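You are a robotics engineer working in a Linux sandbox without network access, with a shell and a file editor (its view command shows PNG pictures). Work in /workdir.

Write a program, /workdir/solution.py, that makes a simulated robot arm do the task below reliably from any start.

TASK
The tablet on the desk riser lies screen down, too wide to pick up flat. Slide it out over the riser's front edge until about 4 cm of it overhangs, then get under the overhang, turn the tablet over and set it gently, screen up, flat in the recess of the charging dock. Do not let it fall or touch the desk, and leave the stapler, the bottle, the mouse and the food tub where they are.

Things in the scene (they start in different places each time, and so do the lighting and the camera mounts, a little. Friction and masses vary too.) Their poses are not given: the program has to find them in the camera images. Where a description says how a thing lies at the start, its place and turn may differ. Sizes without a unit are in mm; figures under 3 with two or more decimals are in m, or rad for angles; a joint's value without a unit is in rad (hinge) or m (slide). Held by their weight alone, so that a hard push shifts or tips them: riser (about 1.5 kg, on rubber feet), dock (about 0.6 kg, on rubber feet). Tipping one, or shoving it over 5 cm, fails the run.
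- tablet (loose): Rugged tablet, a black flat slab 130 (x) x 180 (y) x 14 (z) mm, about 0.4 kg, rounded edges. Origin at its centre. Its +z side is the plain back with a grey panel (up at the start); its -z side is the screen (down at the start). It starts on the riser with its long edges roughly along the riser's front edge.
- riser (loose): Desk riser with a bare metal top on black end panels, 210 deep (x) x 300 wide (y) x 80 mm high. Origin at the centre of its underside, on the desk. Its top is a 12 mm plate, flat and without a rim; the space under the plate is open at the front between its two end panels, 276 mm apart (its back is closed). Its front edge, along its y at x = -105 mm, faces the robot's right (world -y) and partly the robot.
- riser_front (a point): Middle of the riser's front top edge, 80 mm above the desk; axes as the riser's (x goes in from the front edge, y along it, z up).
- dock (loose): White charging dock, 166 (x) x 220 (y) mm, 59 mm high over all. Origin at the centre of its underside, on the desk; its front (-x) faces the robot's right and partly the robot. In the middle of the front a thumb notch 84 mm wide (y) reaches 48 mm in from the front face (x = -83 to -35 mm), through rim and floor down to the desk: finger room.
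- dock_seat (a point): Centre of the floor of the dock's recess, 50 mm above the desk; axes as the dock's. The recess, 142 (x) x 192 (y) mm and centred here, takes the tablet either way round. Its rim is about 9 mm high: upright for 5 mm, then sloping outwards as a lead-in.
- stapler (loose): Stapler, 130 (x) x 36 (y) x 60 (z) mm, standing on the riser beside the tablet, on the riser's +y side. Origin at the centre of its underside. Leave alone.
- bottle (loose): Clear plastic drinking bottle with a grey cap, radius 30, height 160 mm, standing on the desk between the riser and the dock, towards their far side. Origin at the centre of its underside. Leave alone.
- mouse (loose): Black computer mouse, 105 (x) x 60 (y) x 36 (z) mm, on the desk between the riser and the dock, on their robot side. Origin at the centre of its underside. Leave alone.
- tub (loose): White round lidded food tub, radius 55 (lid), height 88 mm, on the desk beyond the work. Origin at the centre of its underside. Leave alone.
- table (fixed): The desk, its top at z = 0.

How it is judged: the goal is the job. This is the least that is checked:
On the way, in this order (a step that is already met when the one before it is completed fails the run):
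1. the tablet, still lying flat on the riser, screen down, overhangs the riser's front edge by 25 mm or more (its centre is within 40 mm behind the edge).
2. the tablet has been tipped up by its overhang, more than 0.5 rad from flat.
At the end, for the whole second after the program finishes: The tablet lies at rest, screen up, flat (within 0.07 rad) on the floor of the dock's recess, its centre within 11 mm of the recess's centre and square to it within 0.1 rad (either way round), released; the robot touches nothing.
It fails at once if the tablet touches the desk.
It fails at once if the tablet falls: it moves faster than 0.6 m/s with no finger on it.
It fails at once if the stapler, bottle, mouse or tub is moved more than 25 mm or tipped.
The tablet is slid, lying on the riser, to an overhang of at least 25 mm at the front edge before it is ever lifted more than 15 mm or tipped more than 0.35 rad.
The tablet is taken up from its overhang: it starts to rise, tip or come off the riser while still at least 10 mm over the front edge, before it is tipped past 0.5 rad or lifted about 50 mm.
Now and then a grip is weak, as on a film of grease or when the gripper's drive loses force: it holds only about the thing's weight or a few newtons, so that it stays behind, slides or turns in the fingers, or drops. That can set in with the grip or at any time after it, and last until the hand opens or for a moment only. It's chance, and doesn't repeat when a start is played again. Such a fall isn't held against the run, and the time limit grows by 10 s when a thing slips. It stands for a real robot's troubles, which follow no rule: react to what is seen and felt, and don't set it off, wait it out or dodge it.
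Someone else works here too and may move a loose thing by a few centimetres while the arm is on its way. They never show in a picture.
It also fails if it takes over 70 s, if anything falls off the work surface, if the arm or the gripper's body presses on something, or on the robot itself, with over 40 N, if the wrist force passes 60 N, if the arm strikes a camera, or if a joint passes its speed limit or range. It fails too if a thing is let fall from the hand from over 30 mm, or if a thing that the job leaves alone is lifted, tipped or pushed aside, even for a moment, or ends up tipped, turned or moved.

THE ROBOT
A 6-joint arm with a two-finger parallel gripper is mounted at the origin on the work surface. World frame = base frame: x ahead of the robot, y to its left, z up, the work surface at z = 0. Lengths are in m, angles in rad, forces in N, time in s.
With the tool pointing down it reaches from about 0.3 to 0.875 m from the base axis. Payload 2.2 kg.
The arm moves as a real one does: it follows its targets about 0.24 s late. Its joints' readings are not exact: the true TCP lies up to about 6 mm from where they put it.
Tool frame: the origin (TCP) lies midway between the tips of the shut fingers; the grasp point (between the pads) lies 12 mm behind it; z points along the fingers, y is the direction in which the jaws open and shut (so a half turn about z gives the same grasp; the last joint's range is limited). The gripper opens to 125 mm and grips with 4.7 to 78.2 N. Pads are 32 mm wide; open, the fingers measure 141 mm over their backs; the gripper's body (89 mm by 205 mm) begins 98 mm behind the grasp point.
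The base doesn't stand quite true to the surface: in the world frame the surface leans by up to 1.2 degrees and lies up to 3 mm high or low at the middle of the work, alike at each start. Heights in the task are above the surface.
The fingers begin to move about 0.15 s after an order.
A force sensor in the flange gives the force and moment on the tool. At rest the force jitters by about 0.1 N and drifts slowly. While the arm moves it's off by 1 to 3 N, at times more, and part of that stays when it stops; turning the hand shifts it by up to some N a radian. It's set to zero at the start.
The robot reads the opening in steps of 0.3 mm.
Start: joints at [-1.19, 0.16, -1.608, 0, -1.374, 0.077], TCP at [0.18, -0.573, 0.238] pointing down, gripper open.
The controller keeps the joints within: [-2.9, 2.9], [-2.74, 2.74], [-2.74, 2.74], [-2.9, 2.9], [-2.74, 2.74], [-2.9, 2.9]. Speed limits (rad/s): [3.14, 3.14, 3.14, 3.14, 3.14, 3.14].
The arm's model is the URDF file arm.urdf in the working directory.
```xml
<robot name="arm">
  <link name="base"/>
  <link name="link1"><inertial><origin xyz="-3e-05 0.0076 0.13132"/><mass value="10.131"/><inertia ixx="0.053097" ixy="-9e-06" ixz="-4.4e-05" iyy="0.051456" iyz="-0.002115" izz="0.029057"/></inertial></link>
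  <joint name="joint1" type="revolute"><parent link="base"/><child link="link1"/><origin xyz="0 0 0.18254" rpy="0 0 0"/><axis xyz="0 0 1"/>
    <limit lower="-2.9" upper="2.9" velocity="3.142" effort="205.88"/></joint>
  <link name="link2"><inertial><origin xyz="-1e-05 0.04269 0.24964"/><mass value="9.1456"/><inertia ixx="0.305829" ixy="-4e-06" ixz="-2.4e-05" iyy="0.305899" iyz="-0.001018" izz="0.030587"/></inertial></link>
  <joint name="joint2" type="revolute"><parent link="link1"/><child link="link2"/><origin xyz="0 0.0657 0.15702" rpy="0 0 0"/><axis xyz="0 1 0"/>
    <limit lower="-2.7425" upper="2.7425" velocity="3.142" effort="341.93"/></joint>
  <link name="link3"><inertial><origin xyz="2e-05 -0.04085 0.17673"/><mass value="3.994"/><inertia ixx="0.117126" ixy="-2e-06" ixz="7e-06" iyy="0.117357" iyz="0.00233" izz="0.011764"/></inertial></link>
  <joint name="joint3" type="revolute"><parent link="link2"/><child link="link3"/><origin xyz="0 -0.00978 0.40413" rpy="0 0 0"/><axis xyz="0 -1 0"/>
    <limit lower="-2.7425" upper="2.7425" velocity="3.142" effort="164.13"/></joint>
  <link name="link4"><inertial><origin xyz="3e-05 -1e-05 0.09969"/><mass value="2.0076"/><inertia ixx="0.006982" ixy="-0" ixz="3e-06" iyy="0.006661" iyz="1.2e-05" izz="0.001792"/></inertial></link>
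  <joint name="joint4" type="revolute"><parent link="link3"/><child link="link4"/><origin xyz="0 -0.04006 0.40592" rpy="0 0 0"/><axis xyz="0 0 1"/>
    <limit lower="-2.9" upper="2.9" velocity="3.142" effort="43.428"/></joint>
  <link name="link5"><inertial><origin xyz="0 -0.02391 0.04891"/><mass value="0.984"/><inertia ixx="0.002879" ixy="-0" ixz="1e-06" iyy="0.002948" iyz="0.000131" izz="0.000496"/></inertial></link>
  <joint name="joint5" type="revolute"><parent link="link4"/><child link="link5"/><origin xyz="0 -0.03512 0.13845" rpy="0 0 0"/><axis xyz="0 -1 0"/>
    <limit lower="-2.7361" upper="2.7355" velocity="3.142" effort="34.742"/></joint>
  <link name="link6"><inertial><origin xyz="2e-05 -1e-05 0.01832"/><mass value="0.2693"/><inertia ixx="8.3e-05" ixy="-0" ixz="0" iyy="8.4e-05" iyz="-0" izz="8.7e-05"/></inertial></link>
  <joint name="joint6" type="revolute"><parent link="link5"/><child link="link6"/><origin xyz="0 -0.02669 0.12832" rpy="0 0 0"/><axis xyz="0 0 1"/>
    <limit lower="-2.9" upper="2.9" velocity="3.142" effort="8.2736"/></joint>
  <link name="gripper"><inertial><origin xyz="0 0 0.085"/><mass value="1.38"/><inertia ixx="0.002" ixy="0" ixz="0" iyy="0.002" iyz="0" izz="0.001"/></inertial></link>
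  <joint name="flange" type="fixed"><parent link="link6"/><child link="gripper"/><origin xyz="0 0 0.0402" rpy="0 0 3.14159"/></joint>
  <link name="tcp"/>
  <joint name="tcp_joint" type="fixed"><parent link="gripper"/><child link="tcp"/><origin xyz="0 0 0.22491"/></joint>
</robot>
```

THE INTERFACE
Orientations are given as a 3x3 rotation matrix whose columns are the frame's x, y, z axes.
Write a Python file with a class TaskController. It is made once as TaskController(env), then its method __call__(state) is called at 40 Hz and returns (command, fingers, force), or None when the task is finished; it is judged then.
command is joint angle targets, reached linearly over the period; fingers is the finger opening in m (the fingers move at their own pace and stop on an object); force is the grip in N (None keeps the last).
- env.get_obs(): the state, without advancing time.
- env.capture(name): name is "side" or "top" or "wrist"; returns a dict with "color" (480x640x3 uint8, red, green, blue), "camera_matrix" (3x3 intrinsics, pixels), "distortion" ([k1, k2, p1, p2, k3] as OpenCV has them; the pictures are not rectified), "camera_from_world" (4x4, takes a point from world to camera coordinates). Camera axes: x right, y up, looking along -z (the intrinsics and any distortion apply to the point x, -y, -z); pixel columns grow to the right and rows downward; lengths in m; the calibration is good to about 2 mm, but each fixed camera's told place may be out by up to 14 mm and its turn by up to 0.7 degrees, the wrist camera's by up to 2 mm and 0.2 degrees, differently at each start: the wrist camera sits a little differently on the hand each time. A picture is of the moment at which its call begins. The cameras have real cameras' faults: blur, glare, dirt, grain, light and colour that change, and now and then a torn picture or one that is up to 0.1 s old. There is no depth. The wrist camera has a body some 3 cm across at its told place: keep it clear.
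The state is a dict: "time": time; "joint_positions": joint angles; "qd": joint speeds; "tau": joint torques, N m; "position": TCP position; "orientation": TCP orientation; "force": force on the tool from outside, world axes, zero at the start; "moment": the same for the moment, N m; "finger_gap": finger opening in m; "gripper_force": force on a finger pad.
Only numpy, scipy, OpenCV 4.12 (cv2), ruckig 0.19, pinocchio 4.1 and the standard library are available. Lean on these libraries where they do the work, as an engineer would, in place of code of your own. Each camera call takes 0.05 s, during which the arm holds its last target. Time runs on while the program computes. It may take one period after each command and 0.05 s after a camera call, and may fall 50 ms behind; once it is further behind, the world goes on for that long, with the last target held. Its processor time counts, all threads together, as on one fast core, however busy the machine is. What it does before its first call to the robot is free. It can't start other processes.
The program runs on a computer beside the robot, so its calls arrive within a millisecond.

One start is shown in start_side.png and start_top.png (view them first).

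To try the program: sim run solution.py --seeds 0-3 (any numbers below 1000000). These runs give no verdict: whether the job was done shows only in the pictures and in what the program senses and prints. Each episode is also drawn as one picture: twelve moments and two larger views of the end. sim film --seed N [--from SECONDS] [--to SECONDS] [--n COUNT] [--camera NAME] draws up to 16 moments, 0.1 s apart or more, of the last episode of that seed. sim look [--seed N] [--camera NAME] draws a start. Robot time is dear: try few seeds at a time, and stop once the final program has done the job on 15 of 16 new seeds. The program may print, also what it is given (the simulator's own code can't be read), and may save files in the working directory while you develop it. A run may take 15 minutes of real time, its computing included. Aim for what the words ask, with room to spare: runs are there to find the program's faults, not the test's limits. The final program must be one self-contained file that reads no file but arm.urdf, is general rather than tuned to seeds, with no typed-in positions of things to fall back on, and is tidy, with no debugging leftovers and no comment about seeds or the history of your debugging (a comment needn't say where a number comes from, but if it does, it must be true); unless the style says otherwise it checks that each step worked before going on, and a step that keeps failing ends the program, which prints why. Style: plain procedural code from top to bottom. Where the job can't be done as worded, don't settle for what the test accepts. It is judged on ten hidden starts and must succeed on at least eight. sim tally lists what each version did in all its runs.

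View /workdir/start_side.png

View /workdir/start_top.png

```bash
cd /workdir; ls -la; sim --help; cat arm.urdf | head -80; nproc; python3 -V
```

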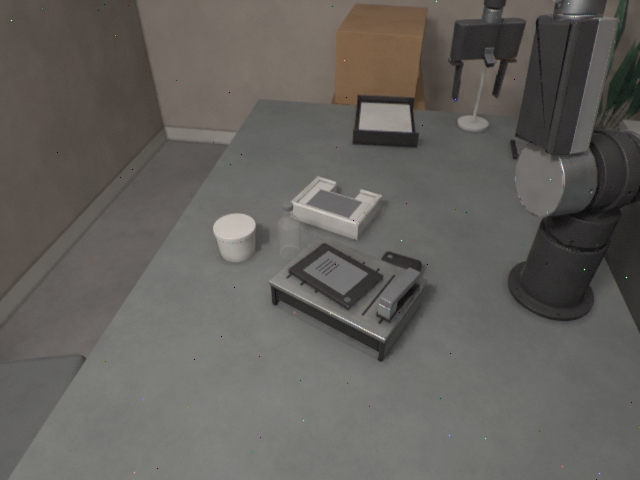

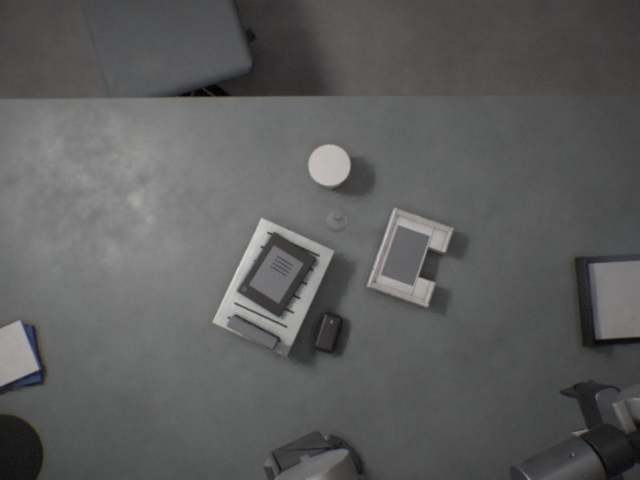

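```text
total 696
drwxr-xr-x  3 agent agent   4096 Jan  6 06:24 .
drwxr-xr-x 23 root  root    4096 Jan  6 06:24 ..
-rw-r--r--  1 agent agent   3061 Jan  1  1970 arm.urdf
drwxr-xr-x  2 agent agent   4096 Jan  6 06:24 pics
-rw-r--r--  1 agent agent 352286 Jan  1  1970 start_side.png
-rw-r--r--  1 agent agent 339305 Jan  1  1970 start_top.png
usage: sim [-h] {run,look,film,tally} ...

positional arguments:
  {run,look,film,tally}

options:
  -h, --help            show this help message and exit
<robot name="arm">
  <link name="base"/>
  <link name="link1"><inertial><origin xyz="-3e-05 0.0076 0.13132"/><mass value="10.131"/><inertia ixx="0.053097" ixy="-9e-06" ixz="-4.4e-05" iyy="0.051456" iyz="-0.002115" izz="0.029057"/></inertial></link>
  <joint name="joint1" type="revolute"><parent link="base"/><child link="link1"/><origin xyz="0 0 0.18254" rpy="0 0 0"/><axis xyz="0 0 1"/>
    <limit lower="-2.9" upper="2.9" velocity="3.142" effort="205.88"/></joint>
  <link name="link2"><inertial><origin xyz="-1e-05 0.04269 0.24964"/><mass value="9.1456"/><inertia ixx="0.305829" ixy="-4e-06" ixz="-2.4e-05" iyy="0.305899" iyz="-0.001018" izz="0.030587"/></inertial></link>
  <joint name="joint2" type="revolute"><parent link="link1"/><child link="link2"/><origin xyz="0 0.0657 0.15702" rpy="0 0 0"/><axis xyz="0 1 0"/>
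    <limit lower="-2.7425" upper="2.7425" velocity="3.142" effort="341.93"/></joint>
  <link name="link3"><inertial><origin xyz="2e-05 -0.04085 0.17673"/><mass value="3.994"/><inertia ixx="0.117126" ixy="-2e-06" ixz="7e-06" iyy="0.117357" iyz="0.00233" izz="0.011764"/></inertial></link>
  <joint name="joint3" type="revolute"><parent link="link2"/><child link="link3"/><origin xyz="0 -0.00978 0.40413" rpy="0 0 0"/><axis xyz="0 -1 0"/>
    <limit lower="-2.7425" upper="2.7425" velocity="3.142" effort="164.13"/></joint>
  <link name="link4"><inertial><origin xyz="3e-05 -1e-05 0.09969"/><mass value="2.0076"/><inertia ixx="0.006982" ixy="-0" ixz="3e-06" iyy="0.006661" iyz="1.2e-05" izz="0.001792"/></inertial></link>
  <joint name="joint4" type="revolute"><parent link="link3"/><child link="link4"/><origin xyz="0 -0.04006 0.40592" rpy="0 0 0"/><axis xyz="0 0 1"/>
    <limit lower="-2.9" upper="2.9" velocity="3.142" effort="43.428"/></joint>
  <link name="link5"><inertial><origin xyz="0 -0.02391 0.04891"/><mass value="0.984"/><inertia ixx="0.002879" ixy="-0" ixz="1e-06" iyy="0.002948" iyz="0.000131" izz="0.000496"/></inertial></link>
  <joint name="joint5" type="revolute"><parent link="link4"/><child link="link5"/><origin xyz="0 -0.03512 0.13845" rpy="0 0 0"/><axis xyz="0 -1 0"/>
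    <limit lower="-2.7361" upper="2.7355" velocity="3.142" effort="34.742"/></joint>
  <link name="link6"><inertial><origin xyz="2e-05 -1e-05 0.01832"/><mass value="0.2693"/><inertia ixx="8.3e-05" ixy="-0" ixz="0" iyy="8.4e-05" iyz="-0" izz="8.7e-05"/></inertial></link>
  <joint name="joint6" type="revolute"><parent link="link5"/><child link="link6"/><origin xyz="0 -0.02669 0.12832" rpy="0 0 0"/><axis xyz="0 0 1"/>
    <limit lower="-2.9" upper="2.9" velocity="3.142" effort="8.2736"/></joint>
  <link name="gripper"><inertial><origin xyz="0 0 0.085"/><mass value="1.38"/><inertia ixx="0.002" ixy="0" ixz="0" iyy="0.002" iyz="0" izz="0.001"/></inertial></link>
  <joint name="flange" type="fixed"><parent link="link6"/><child link="gripper"/><origin xyz="0 0 0.0402" rpy="0 0 3.14159"/></joint>
  <link name="tcp"/>
  <joint name="tcp_joint" type="fixed"><parent link="gripper"/><child link="tcp"/><origin xyz="0 0 0.22491"/></joint>
</robot>4
Python 3.13.15
```

```bash
cd /workdir; sim run --help; sim look --help; sim film --help; ls pics; sim tally; python3 -c "
import cv2
for n,b in (('top',(190,130,470,370)),('side',(200,160,450,370))):
    im=cv2.imread(f'start_{n}.png'); cv2.imwrite(f'/tmp/{n}.png',cv2.resize(im[b[1]:b[3],b[0]:b[2]],None,fx=4,fy=4,interpolation=cv2.INTER_CUBIC))
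"; pip list 2>/dev/null
```

View /tmp/top.png

View /tmp/side.png

```text
usage: sim run [-h] [--seeds SEEDS] [--film] program

positional arguments:
  program

options:
  -h, --help     show this help message and exit
  --seeds SEEDS
  --film
usage: sim look [-h] [--seed SEED] [--camera CAMERA]

options:
  -h, --help       show this help message and exit
  --seed SEED
  --camera CAMERA
usage: sim film [-h] [--seed SEED] [--from START] [--to STOP] [--n N]
                [--camera CAMERA]

options:
  -h, --help       show this help message and exit
  --seed SEED
  --from START
  --to STOP
  --n N
  --camera CAMERA
no runs yet
```

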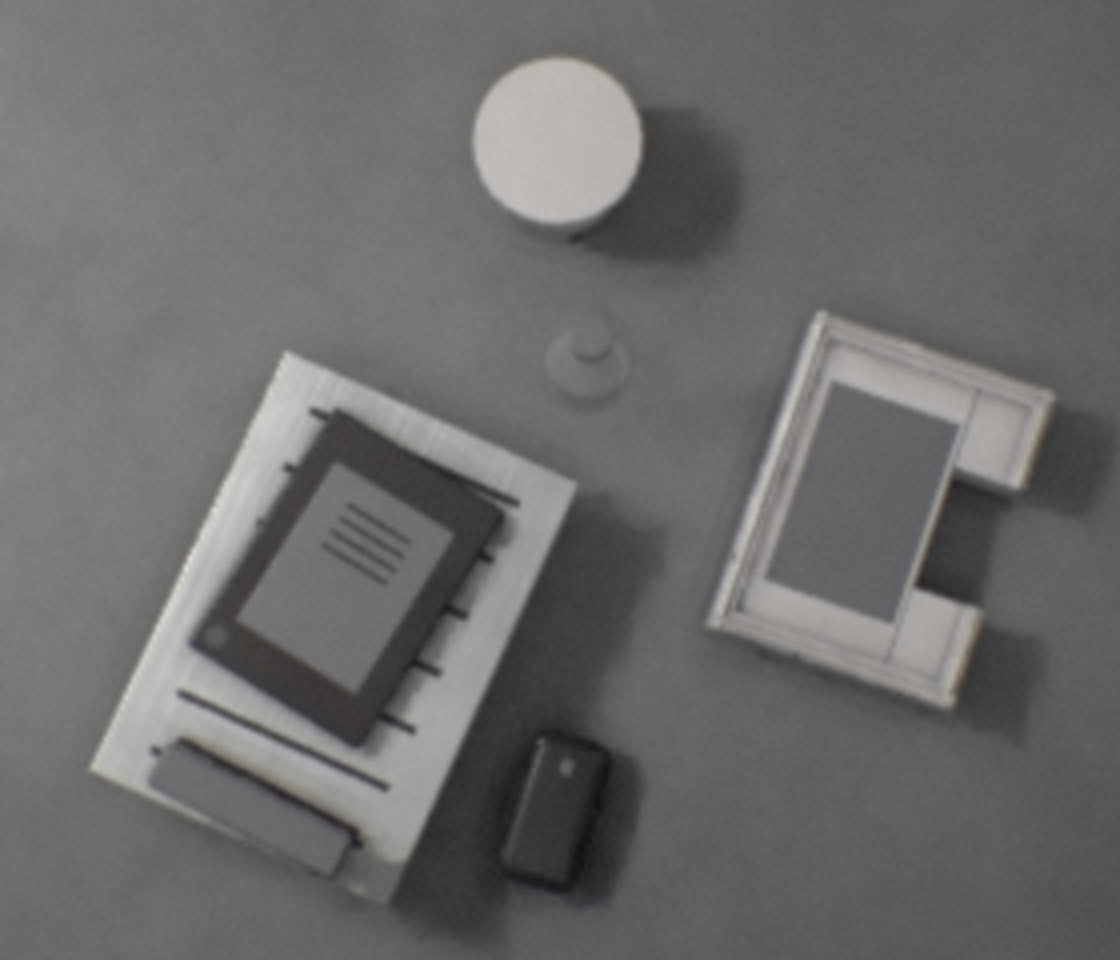

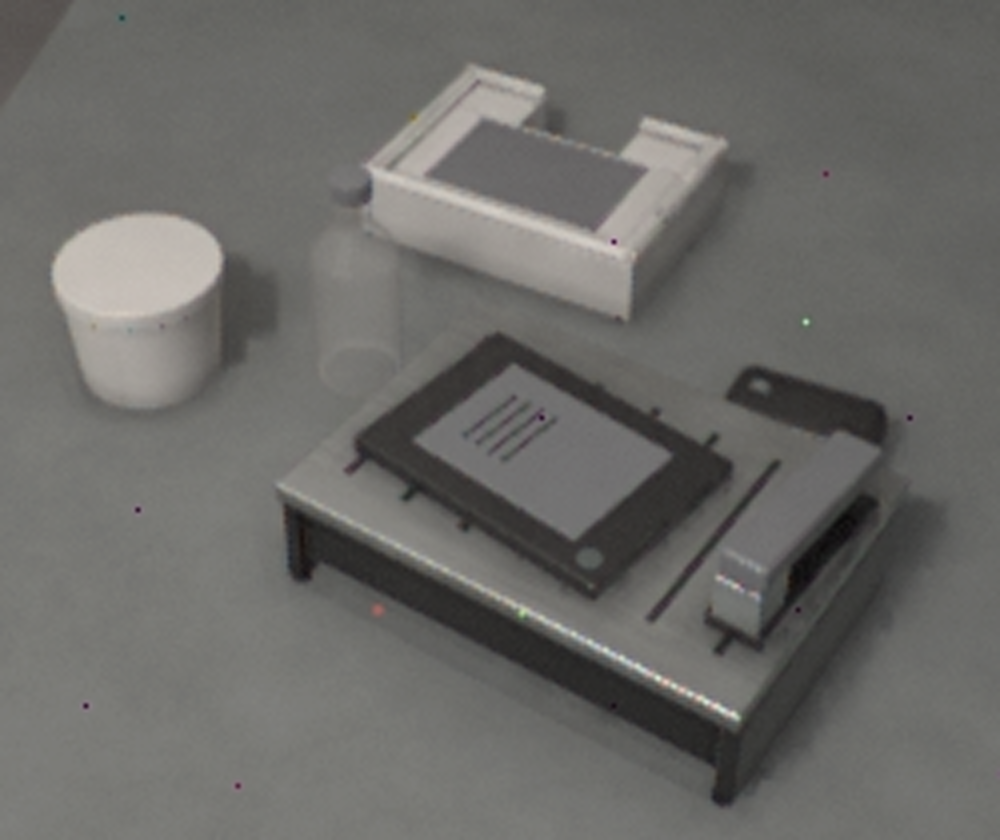

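```bash
cd /workdir; for s in 1 2 3 4 5 6 7 8; do sim look --seed $s --camera top; done; sim look --seed 1 --camera wrist; sim look --seed 1; ls pics
```

```text
picture: /workdir/pics/look_1.png
picture: /workdir/pics/look_2.png
picture: /workdir/pics/look_3.png
picture: /workdir/pics/look_4.png
picture: /workdir/pics/look_5.png
picture: /workdir/pics/look_6.png
picture: /workdir/pics/look_7.png
picture: /workdir/pics/look_8.png
picture: /workdir/pics/look_9.png
picture: /workdir/pics/look_10.png
look_1.png
look_10.png
look_2.png
look_3.png
look_4.png
look_5.png
look_6.png
look_7.png
look_8.png
look_9.png
```

```bash
cd /workdir; python3 -c "
import cv2,numpy as np
ims=[cv2.imread(f'pics/look_{i}.png') for i in range(1,11)]
print([i.shape for i in ims])
ims=[cv2.resize(i,(640,480)) for i in ims[:9]]
cv2.imwrite('/tmp/m.png',np.vstack([np.hstack(ims[k:k+3]) for k in (0,3,6)]))
"
```

View /tmp/m.png

```text
[(480, 640, 3), (480, 640, 3), (480, 640, 3), (480, 640, 3), (480, 640, 3), (480, 640, 3), (480, 640, 3), (480, 640, 3), (480, 640, 3), (480, 640, 3)]
```

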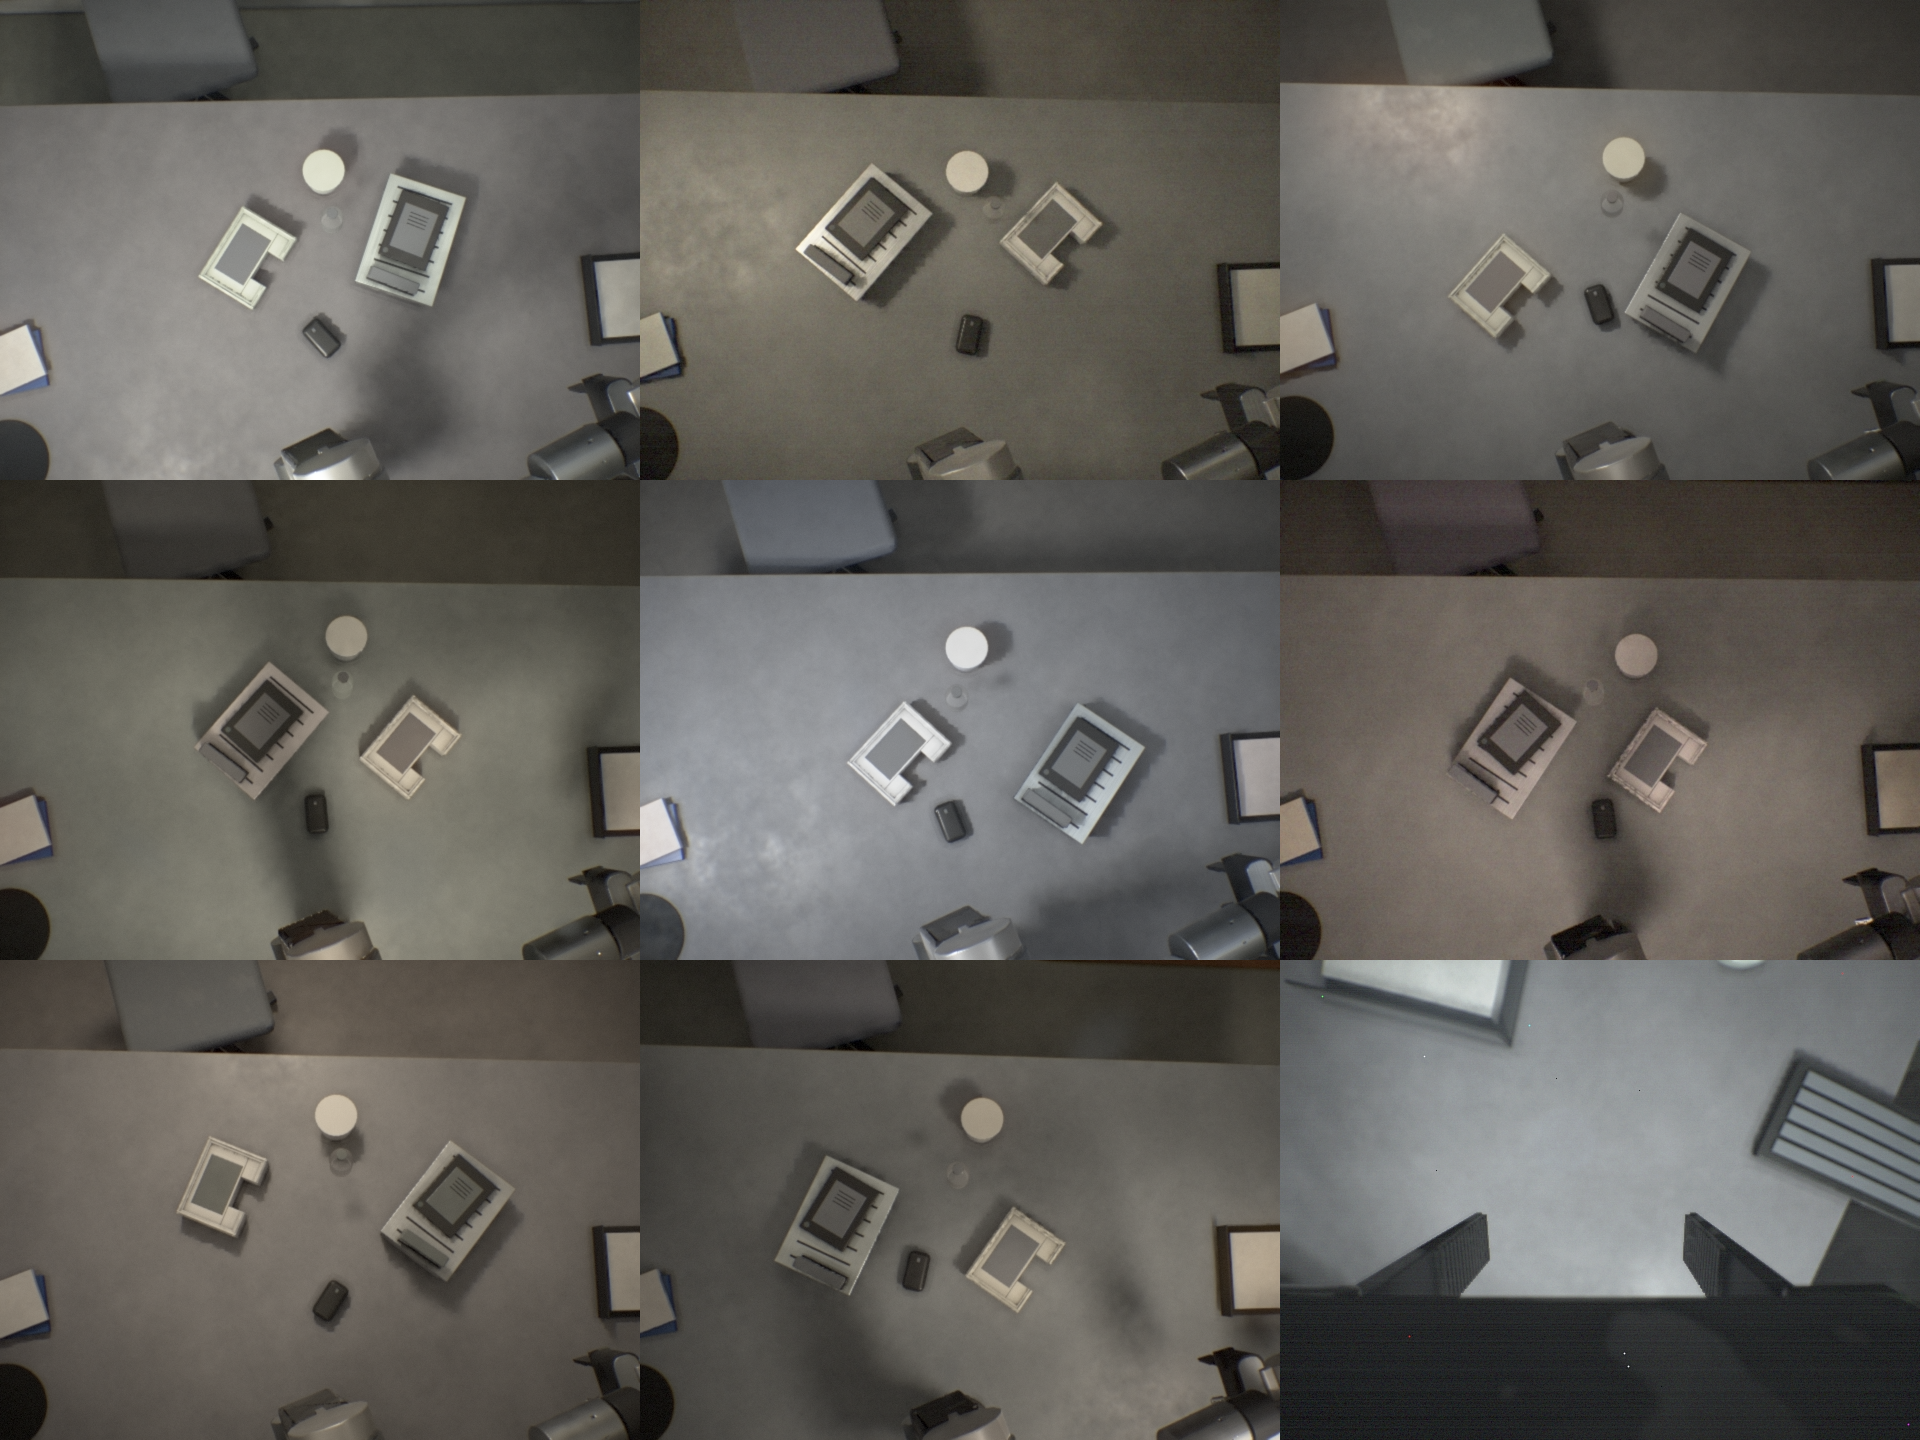

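```bash
mkdir -p /workdir/dev/data; cd /workdir; cat > dev/probe0.py <<'E'
import numpy as np, pickle, glob, time
class TaskController:
    def __init__(s, env):
        s.env=env
    def __call__(s, st):
        d={n:s.env.capture(n) for n in ('top','side','wrist')}
        d['state']=st
        k=len(glob.glob('/workdir/dev/data/start_*'))
        pickle.dump(d,open(f'/workdir/dev/data/start_{k}.pkl','wb'))
        if k<2:
            np.set_printoptions(precision=4,suppress=True)
            print(st)
            for n in ('top','side','wrist'):
                print(n,d[n]['camera_matrix'],d[n]['distortion'],np.linalg.inv(d[n]['camera_from_world']))
            T=np.eye(4);T[:3,:3]=st['orientation'];T[:3,3]=st['position']
            print(np.linalg.inv(d['wrist']['camera_from_world']@T))
        return None
E
time sim run dev/probe0.py --seeds 0-11; ls dev/data
```

```text
seed 0: ran (1.45 s)
  peaks (forces smoothed over 0.04 s; joint_speed as a share of its limit): {'wrist_N': 0.15, 'joint_speed': 0.0}
seed 1: ran (1.45 s)
  peaks (forces smoothed over 0.04 s; joint_speed as a share of its limit): {'wrist_N': 0.15, 'joint_speed': 0.0}
  printed:
    {'time': 0.0, 'joint_positions': array([-1.1902,  0.1666, -1.6079,  0.0026, -1.3737,  0.0767]), 'qd': array([ 0.0011, -0.    , -0.0008,  0.0005,  0.0012,  0.0007]), 'tau': array([ -0.2521, -40.2444,  33.8773,  -1.9175,  -0.0076,   0.0118]), 'position': array([ 0.1802, -0.5715,  0.2344]), 'orientation': array([[ 0.2988, -0.9543, -0.0001],
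           [-0.9543, -0.2988,  0.007 ],
           [-0.0067, -0.002 , -1.    ]]), 'force': array([0., 0., 0.]), 'moment': array([0.0054, 0.0036, 0.002 ]), 'gripper_force': 0.0, 'finger_gap': 0.12506}
    top [[614.5333   0.     326.0333]
     [  0.     614.5333 254.4333]
     [  0.       0.       1.    ]] [-0.0057  0.      0.      0.      0.    ] [[-0.0201  0.9933 -0.1135  0.3775]
     [-0.9998 -0.0206 -0.0031  0.0179]
     [-0.0054  0.1134  0.9935  1.6502]
     [ 0.      0.      0.      1.    ]]
    side [[463.7067   0.     321.42  ]
     [  0.     463.8733 239.5933]
     [  0.       0.       1.    ]] [ 0.0087 -0.0566 -0.0003  0.0001  0.0376] [[-0.9911  0.0659 -0.116   0.4324]
     [-0.1313 -0.6351  0.7612  0.8852]
     [-0.0235  0.7696  0.6381  0.8117]
     [ 0.      0.      0.      1.    ]]
    wrist [[333.7333   0.     319.5   ]
     [  0.     338.4667 239.5   ]
     [  0.       0.       1.    ]] [-0.0428 -0.001   0.      0.      0.    ] [[-0.9543  0.2926  0.0616  0.1919]
     [-0.299  -0.9328 -0.2011 -0.6381]
     [-0.0014 -0.2103  0.9776  0.4404]
     [ 0.      0.      0.      1.    ]]
    [[ 0.0002  0.979   0.2038  0.0657]
     [ 1.     -0.0001 -0.0007  0.0083]
     [-0.0006  0.2038 -0.979  -0.2064]
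     [ 0.      0.      0.      1.    ]]
seed 2: ran (1.45 s)
  peaks (forces smoothed over 0.04 s; joint_speed as a share of its limit): {'wrist_N': 0.15, 'joint_speed': 0.0}
seed 3: ran (1.45 s)
  peaks (forces smoothed over 0.04 s; joint_speed as a share of its limit): {'wrist_N': 0.15, 'joint_speed': 0.0}
  printed:
    {'time': 0.0, 'joint_positions': array([-1.1902,  0.1666, -1.6079,  0.0026, -1.3737,  0.0767]), 'qd': array([ 0.0008,  0.0003,  0.0001,  0.001 , -0.    , -0.0006]), 'tau': array([ -0.2655, -40.2745,  33.8676,  -1.9054,  -0.0145,  -0.002 ]), 'position': array([ 0.1802, -0.5715,  0.2344]), 'orientation': array([[ 0.2988, -0.9543, -0.0001],
           [-0.9543, -0.2988,  0.007 ],
           [-0.0067, -0.002 , -1.    ]]), 'force': array([0., 0., 0.]), 'moment': array([-0.0042,  0.0007,  0.0032]), 'gripper_force': 0.0, 'finger_gap': 0.12506}
    top [[614.5333   0.     326.0333]
     [  0.     614.5333 254.4333]
     [  0.       0.       1.    ]] [-0.0057  0.      0.      0.      0.    ] [[ 0.0237  0.9957 -0.089   0.4088]
     [-0.9997  0.0238  0.0008  0.0151]
     [ 0.0029  0.089   0.996   1.6633]
     [ 0.      0.      0.      1.    ]]
    side [[463.7067   0.     321.42  ]
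     [  0.     463.8733 239.5933]
     [  0.       0.       1.    ]] [ 0.0087 -0.0566 -0.0003  0.0001  0.0376] [[-0.9878  0.0919 -0.1255  0.4125]
     [-0.1555 -0.5986  0.7858  0.9029]
     [-0.0029  0.7958  0.6056  0.7995]
     [ 0.      0.      0.      1.    ]]
    wrist [[333.7333   0.     319.5   ]
     [  0.     338.4667 239.5   ]
     [  0.       0.       1.    ]] [-0.0428 -0.001   0.      0.      0.    ] [[-0.9543  0.2926  0.0616  0.1919]
     [-0.299  -0.9328 -0.2011 -0.6381]
     [-0.0014 -0.2103  0.9776  0.4404]
     [ 0.      0.      0.      1.    ]]
    [[ 0.0002  0.979   0.2038  0.0657]
     [ 1.     -0.0001 -0.0007  0.0083]
     [-0.0006  0.2038 -0.979  -0.2064]
     [ 0.      0.      0.      1.    ]]
seed 4: ran (1.45 s)
  peaks (forces smoothed over 0.04 s; joint_speed as a share of its limit): {'wrist_N': 0.15, 'joint_speed': 0.0}
seed 5: ran (1.45 s)
  peaks (forces smoothed over 0.04 s; joint_speed as a share of its limit): {'wrist_N': 0.15, 'joint_speed': 0.0}
seed 6: ran (1.45 s)
  peaks (forces smoothed over 0.04 s; joint_speed as a share of its limit): {'wrist_N': 0.15, 'joint_speed': 0.0}
seed 7: ran (1.45 s)
  peaks (forces smoothed over 0.04 s; joint_speed as a share of its limit): {'wrist_N': 0.15, 'joint_speed': 0.0}
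seed 8: ran (1.45 s)
  peaks (forces smoothed over 0.04 s; joint_speed as a share of its limit): {'wrist_N': 0.15, 'joint_speed': 0.0}
seed 9: ran (1.45 s)
  peaks (forces smoothed over 0.04 s; joint_speed as a share of its limit): {'wrist_N': 0.15, 'joint_speed': 0.0}
seed 10: ran (1.45 s)
  peaks (forces smoothed over 0.04 s; joint_speed as a share of its limit): {'wrist_N': 0.15, 'joint_speed': 0.0}
seed 11: ran (1.45 s)
  peaks (forces smoothed over 0.04 s; joint_speed as a share of its limit): {'wrist_N': 0.15, 'joint_speed': 0.0}
12 run
start_0.pkl
start_1.pkl
start_10.pkl
start_11.pkl
start_2.pkl
start_3.pkl
start_4.pkl
start_5.pkl
start_6.pkl
start_7.pkl
start_8.pkl
start_9.pkl

real	0m42.934s
user	0m0.072s
sys	0m0.030s
```

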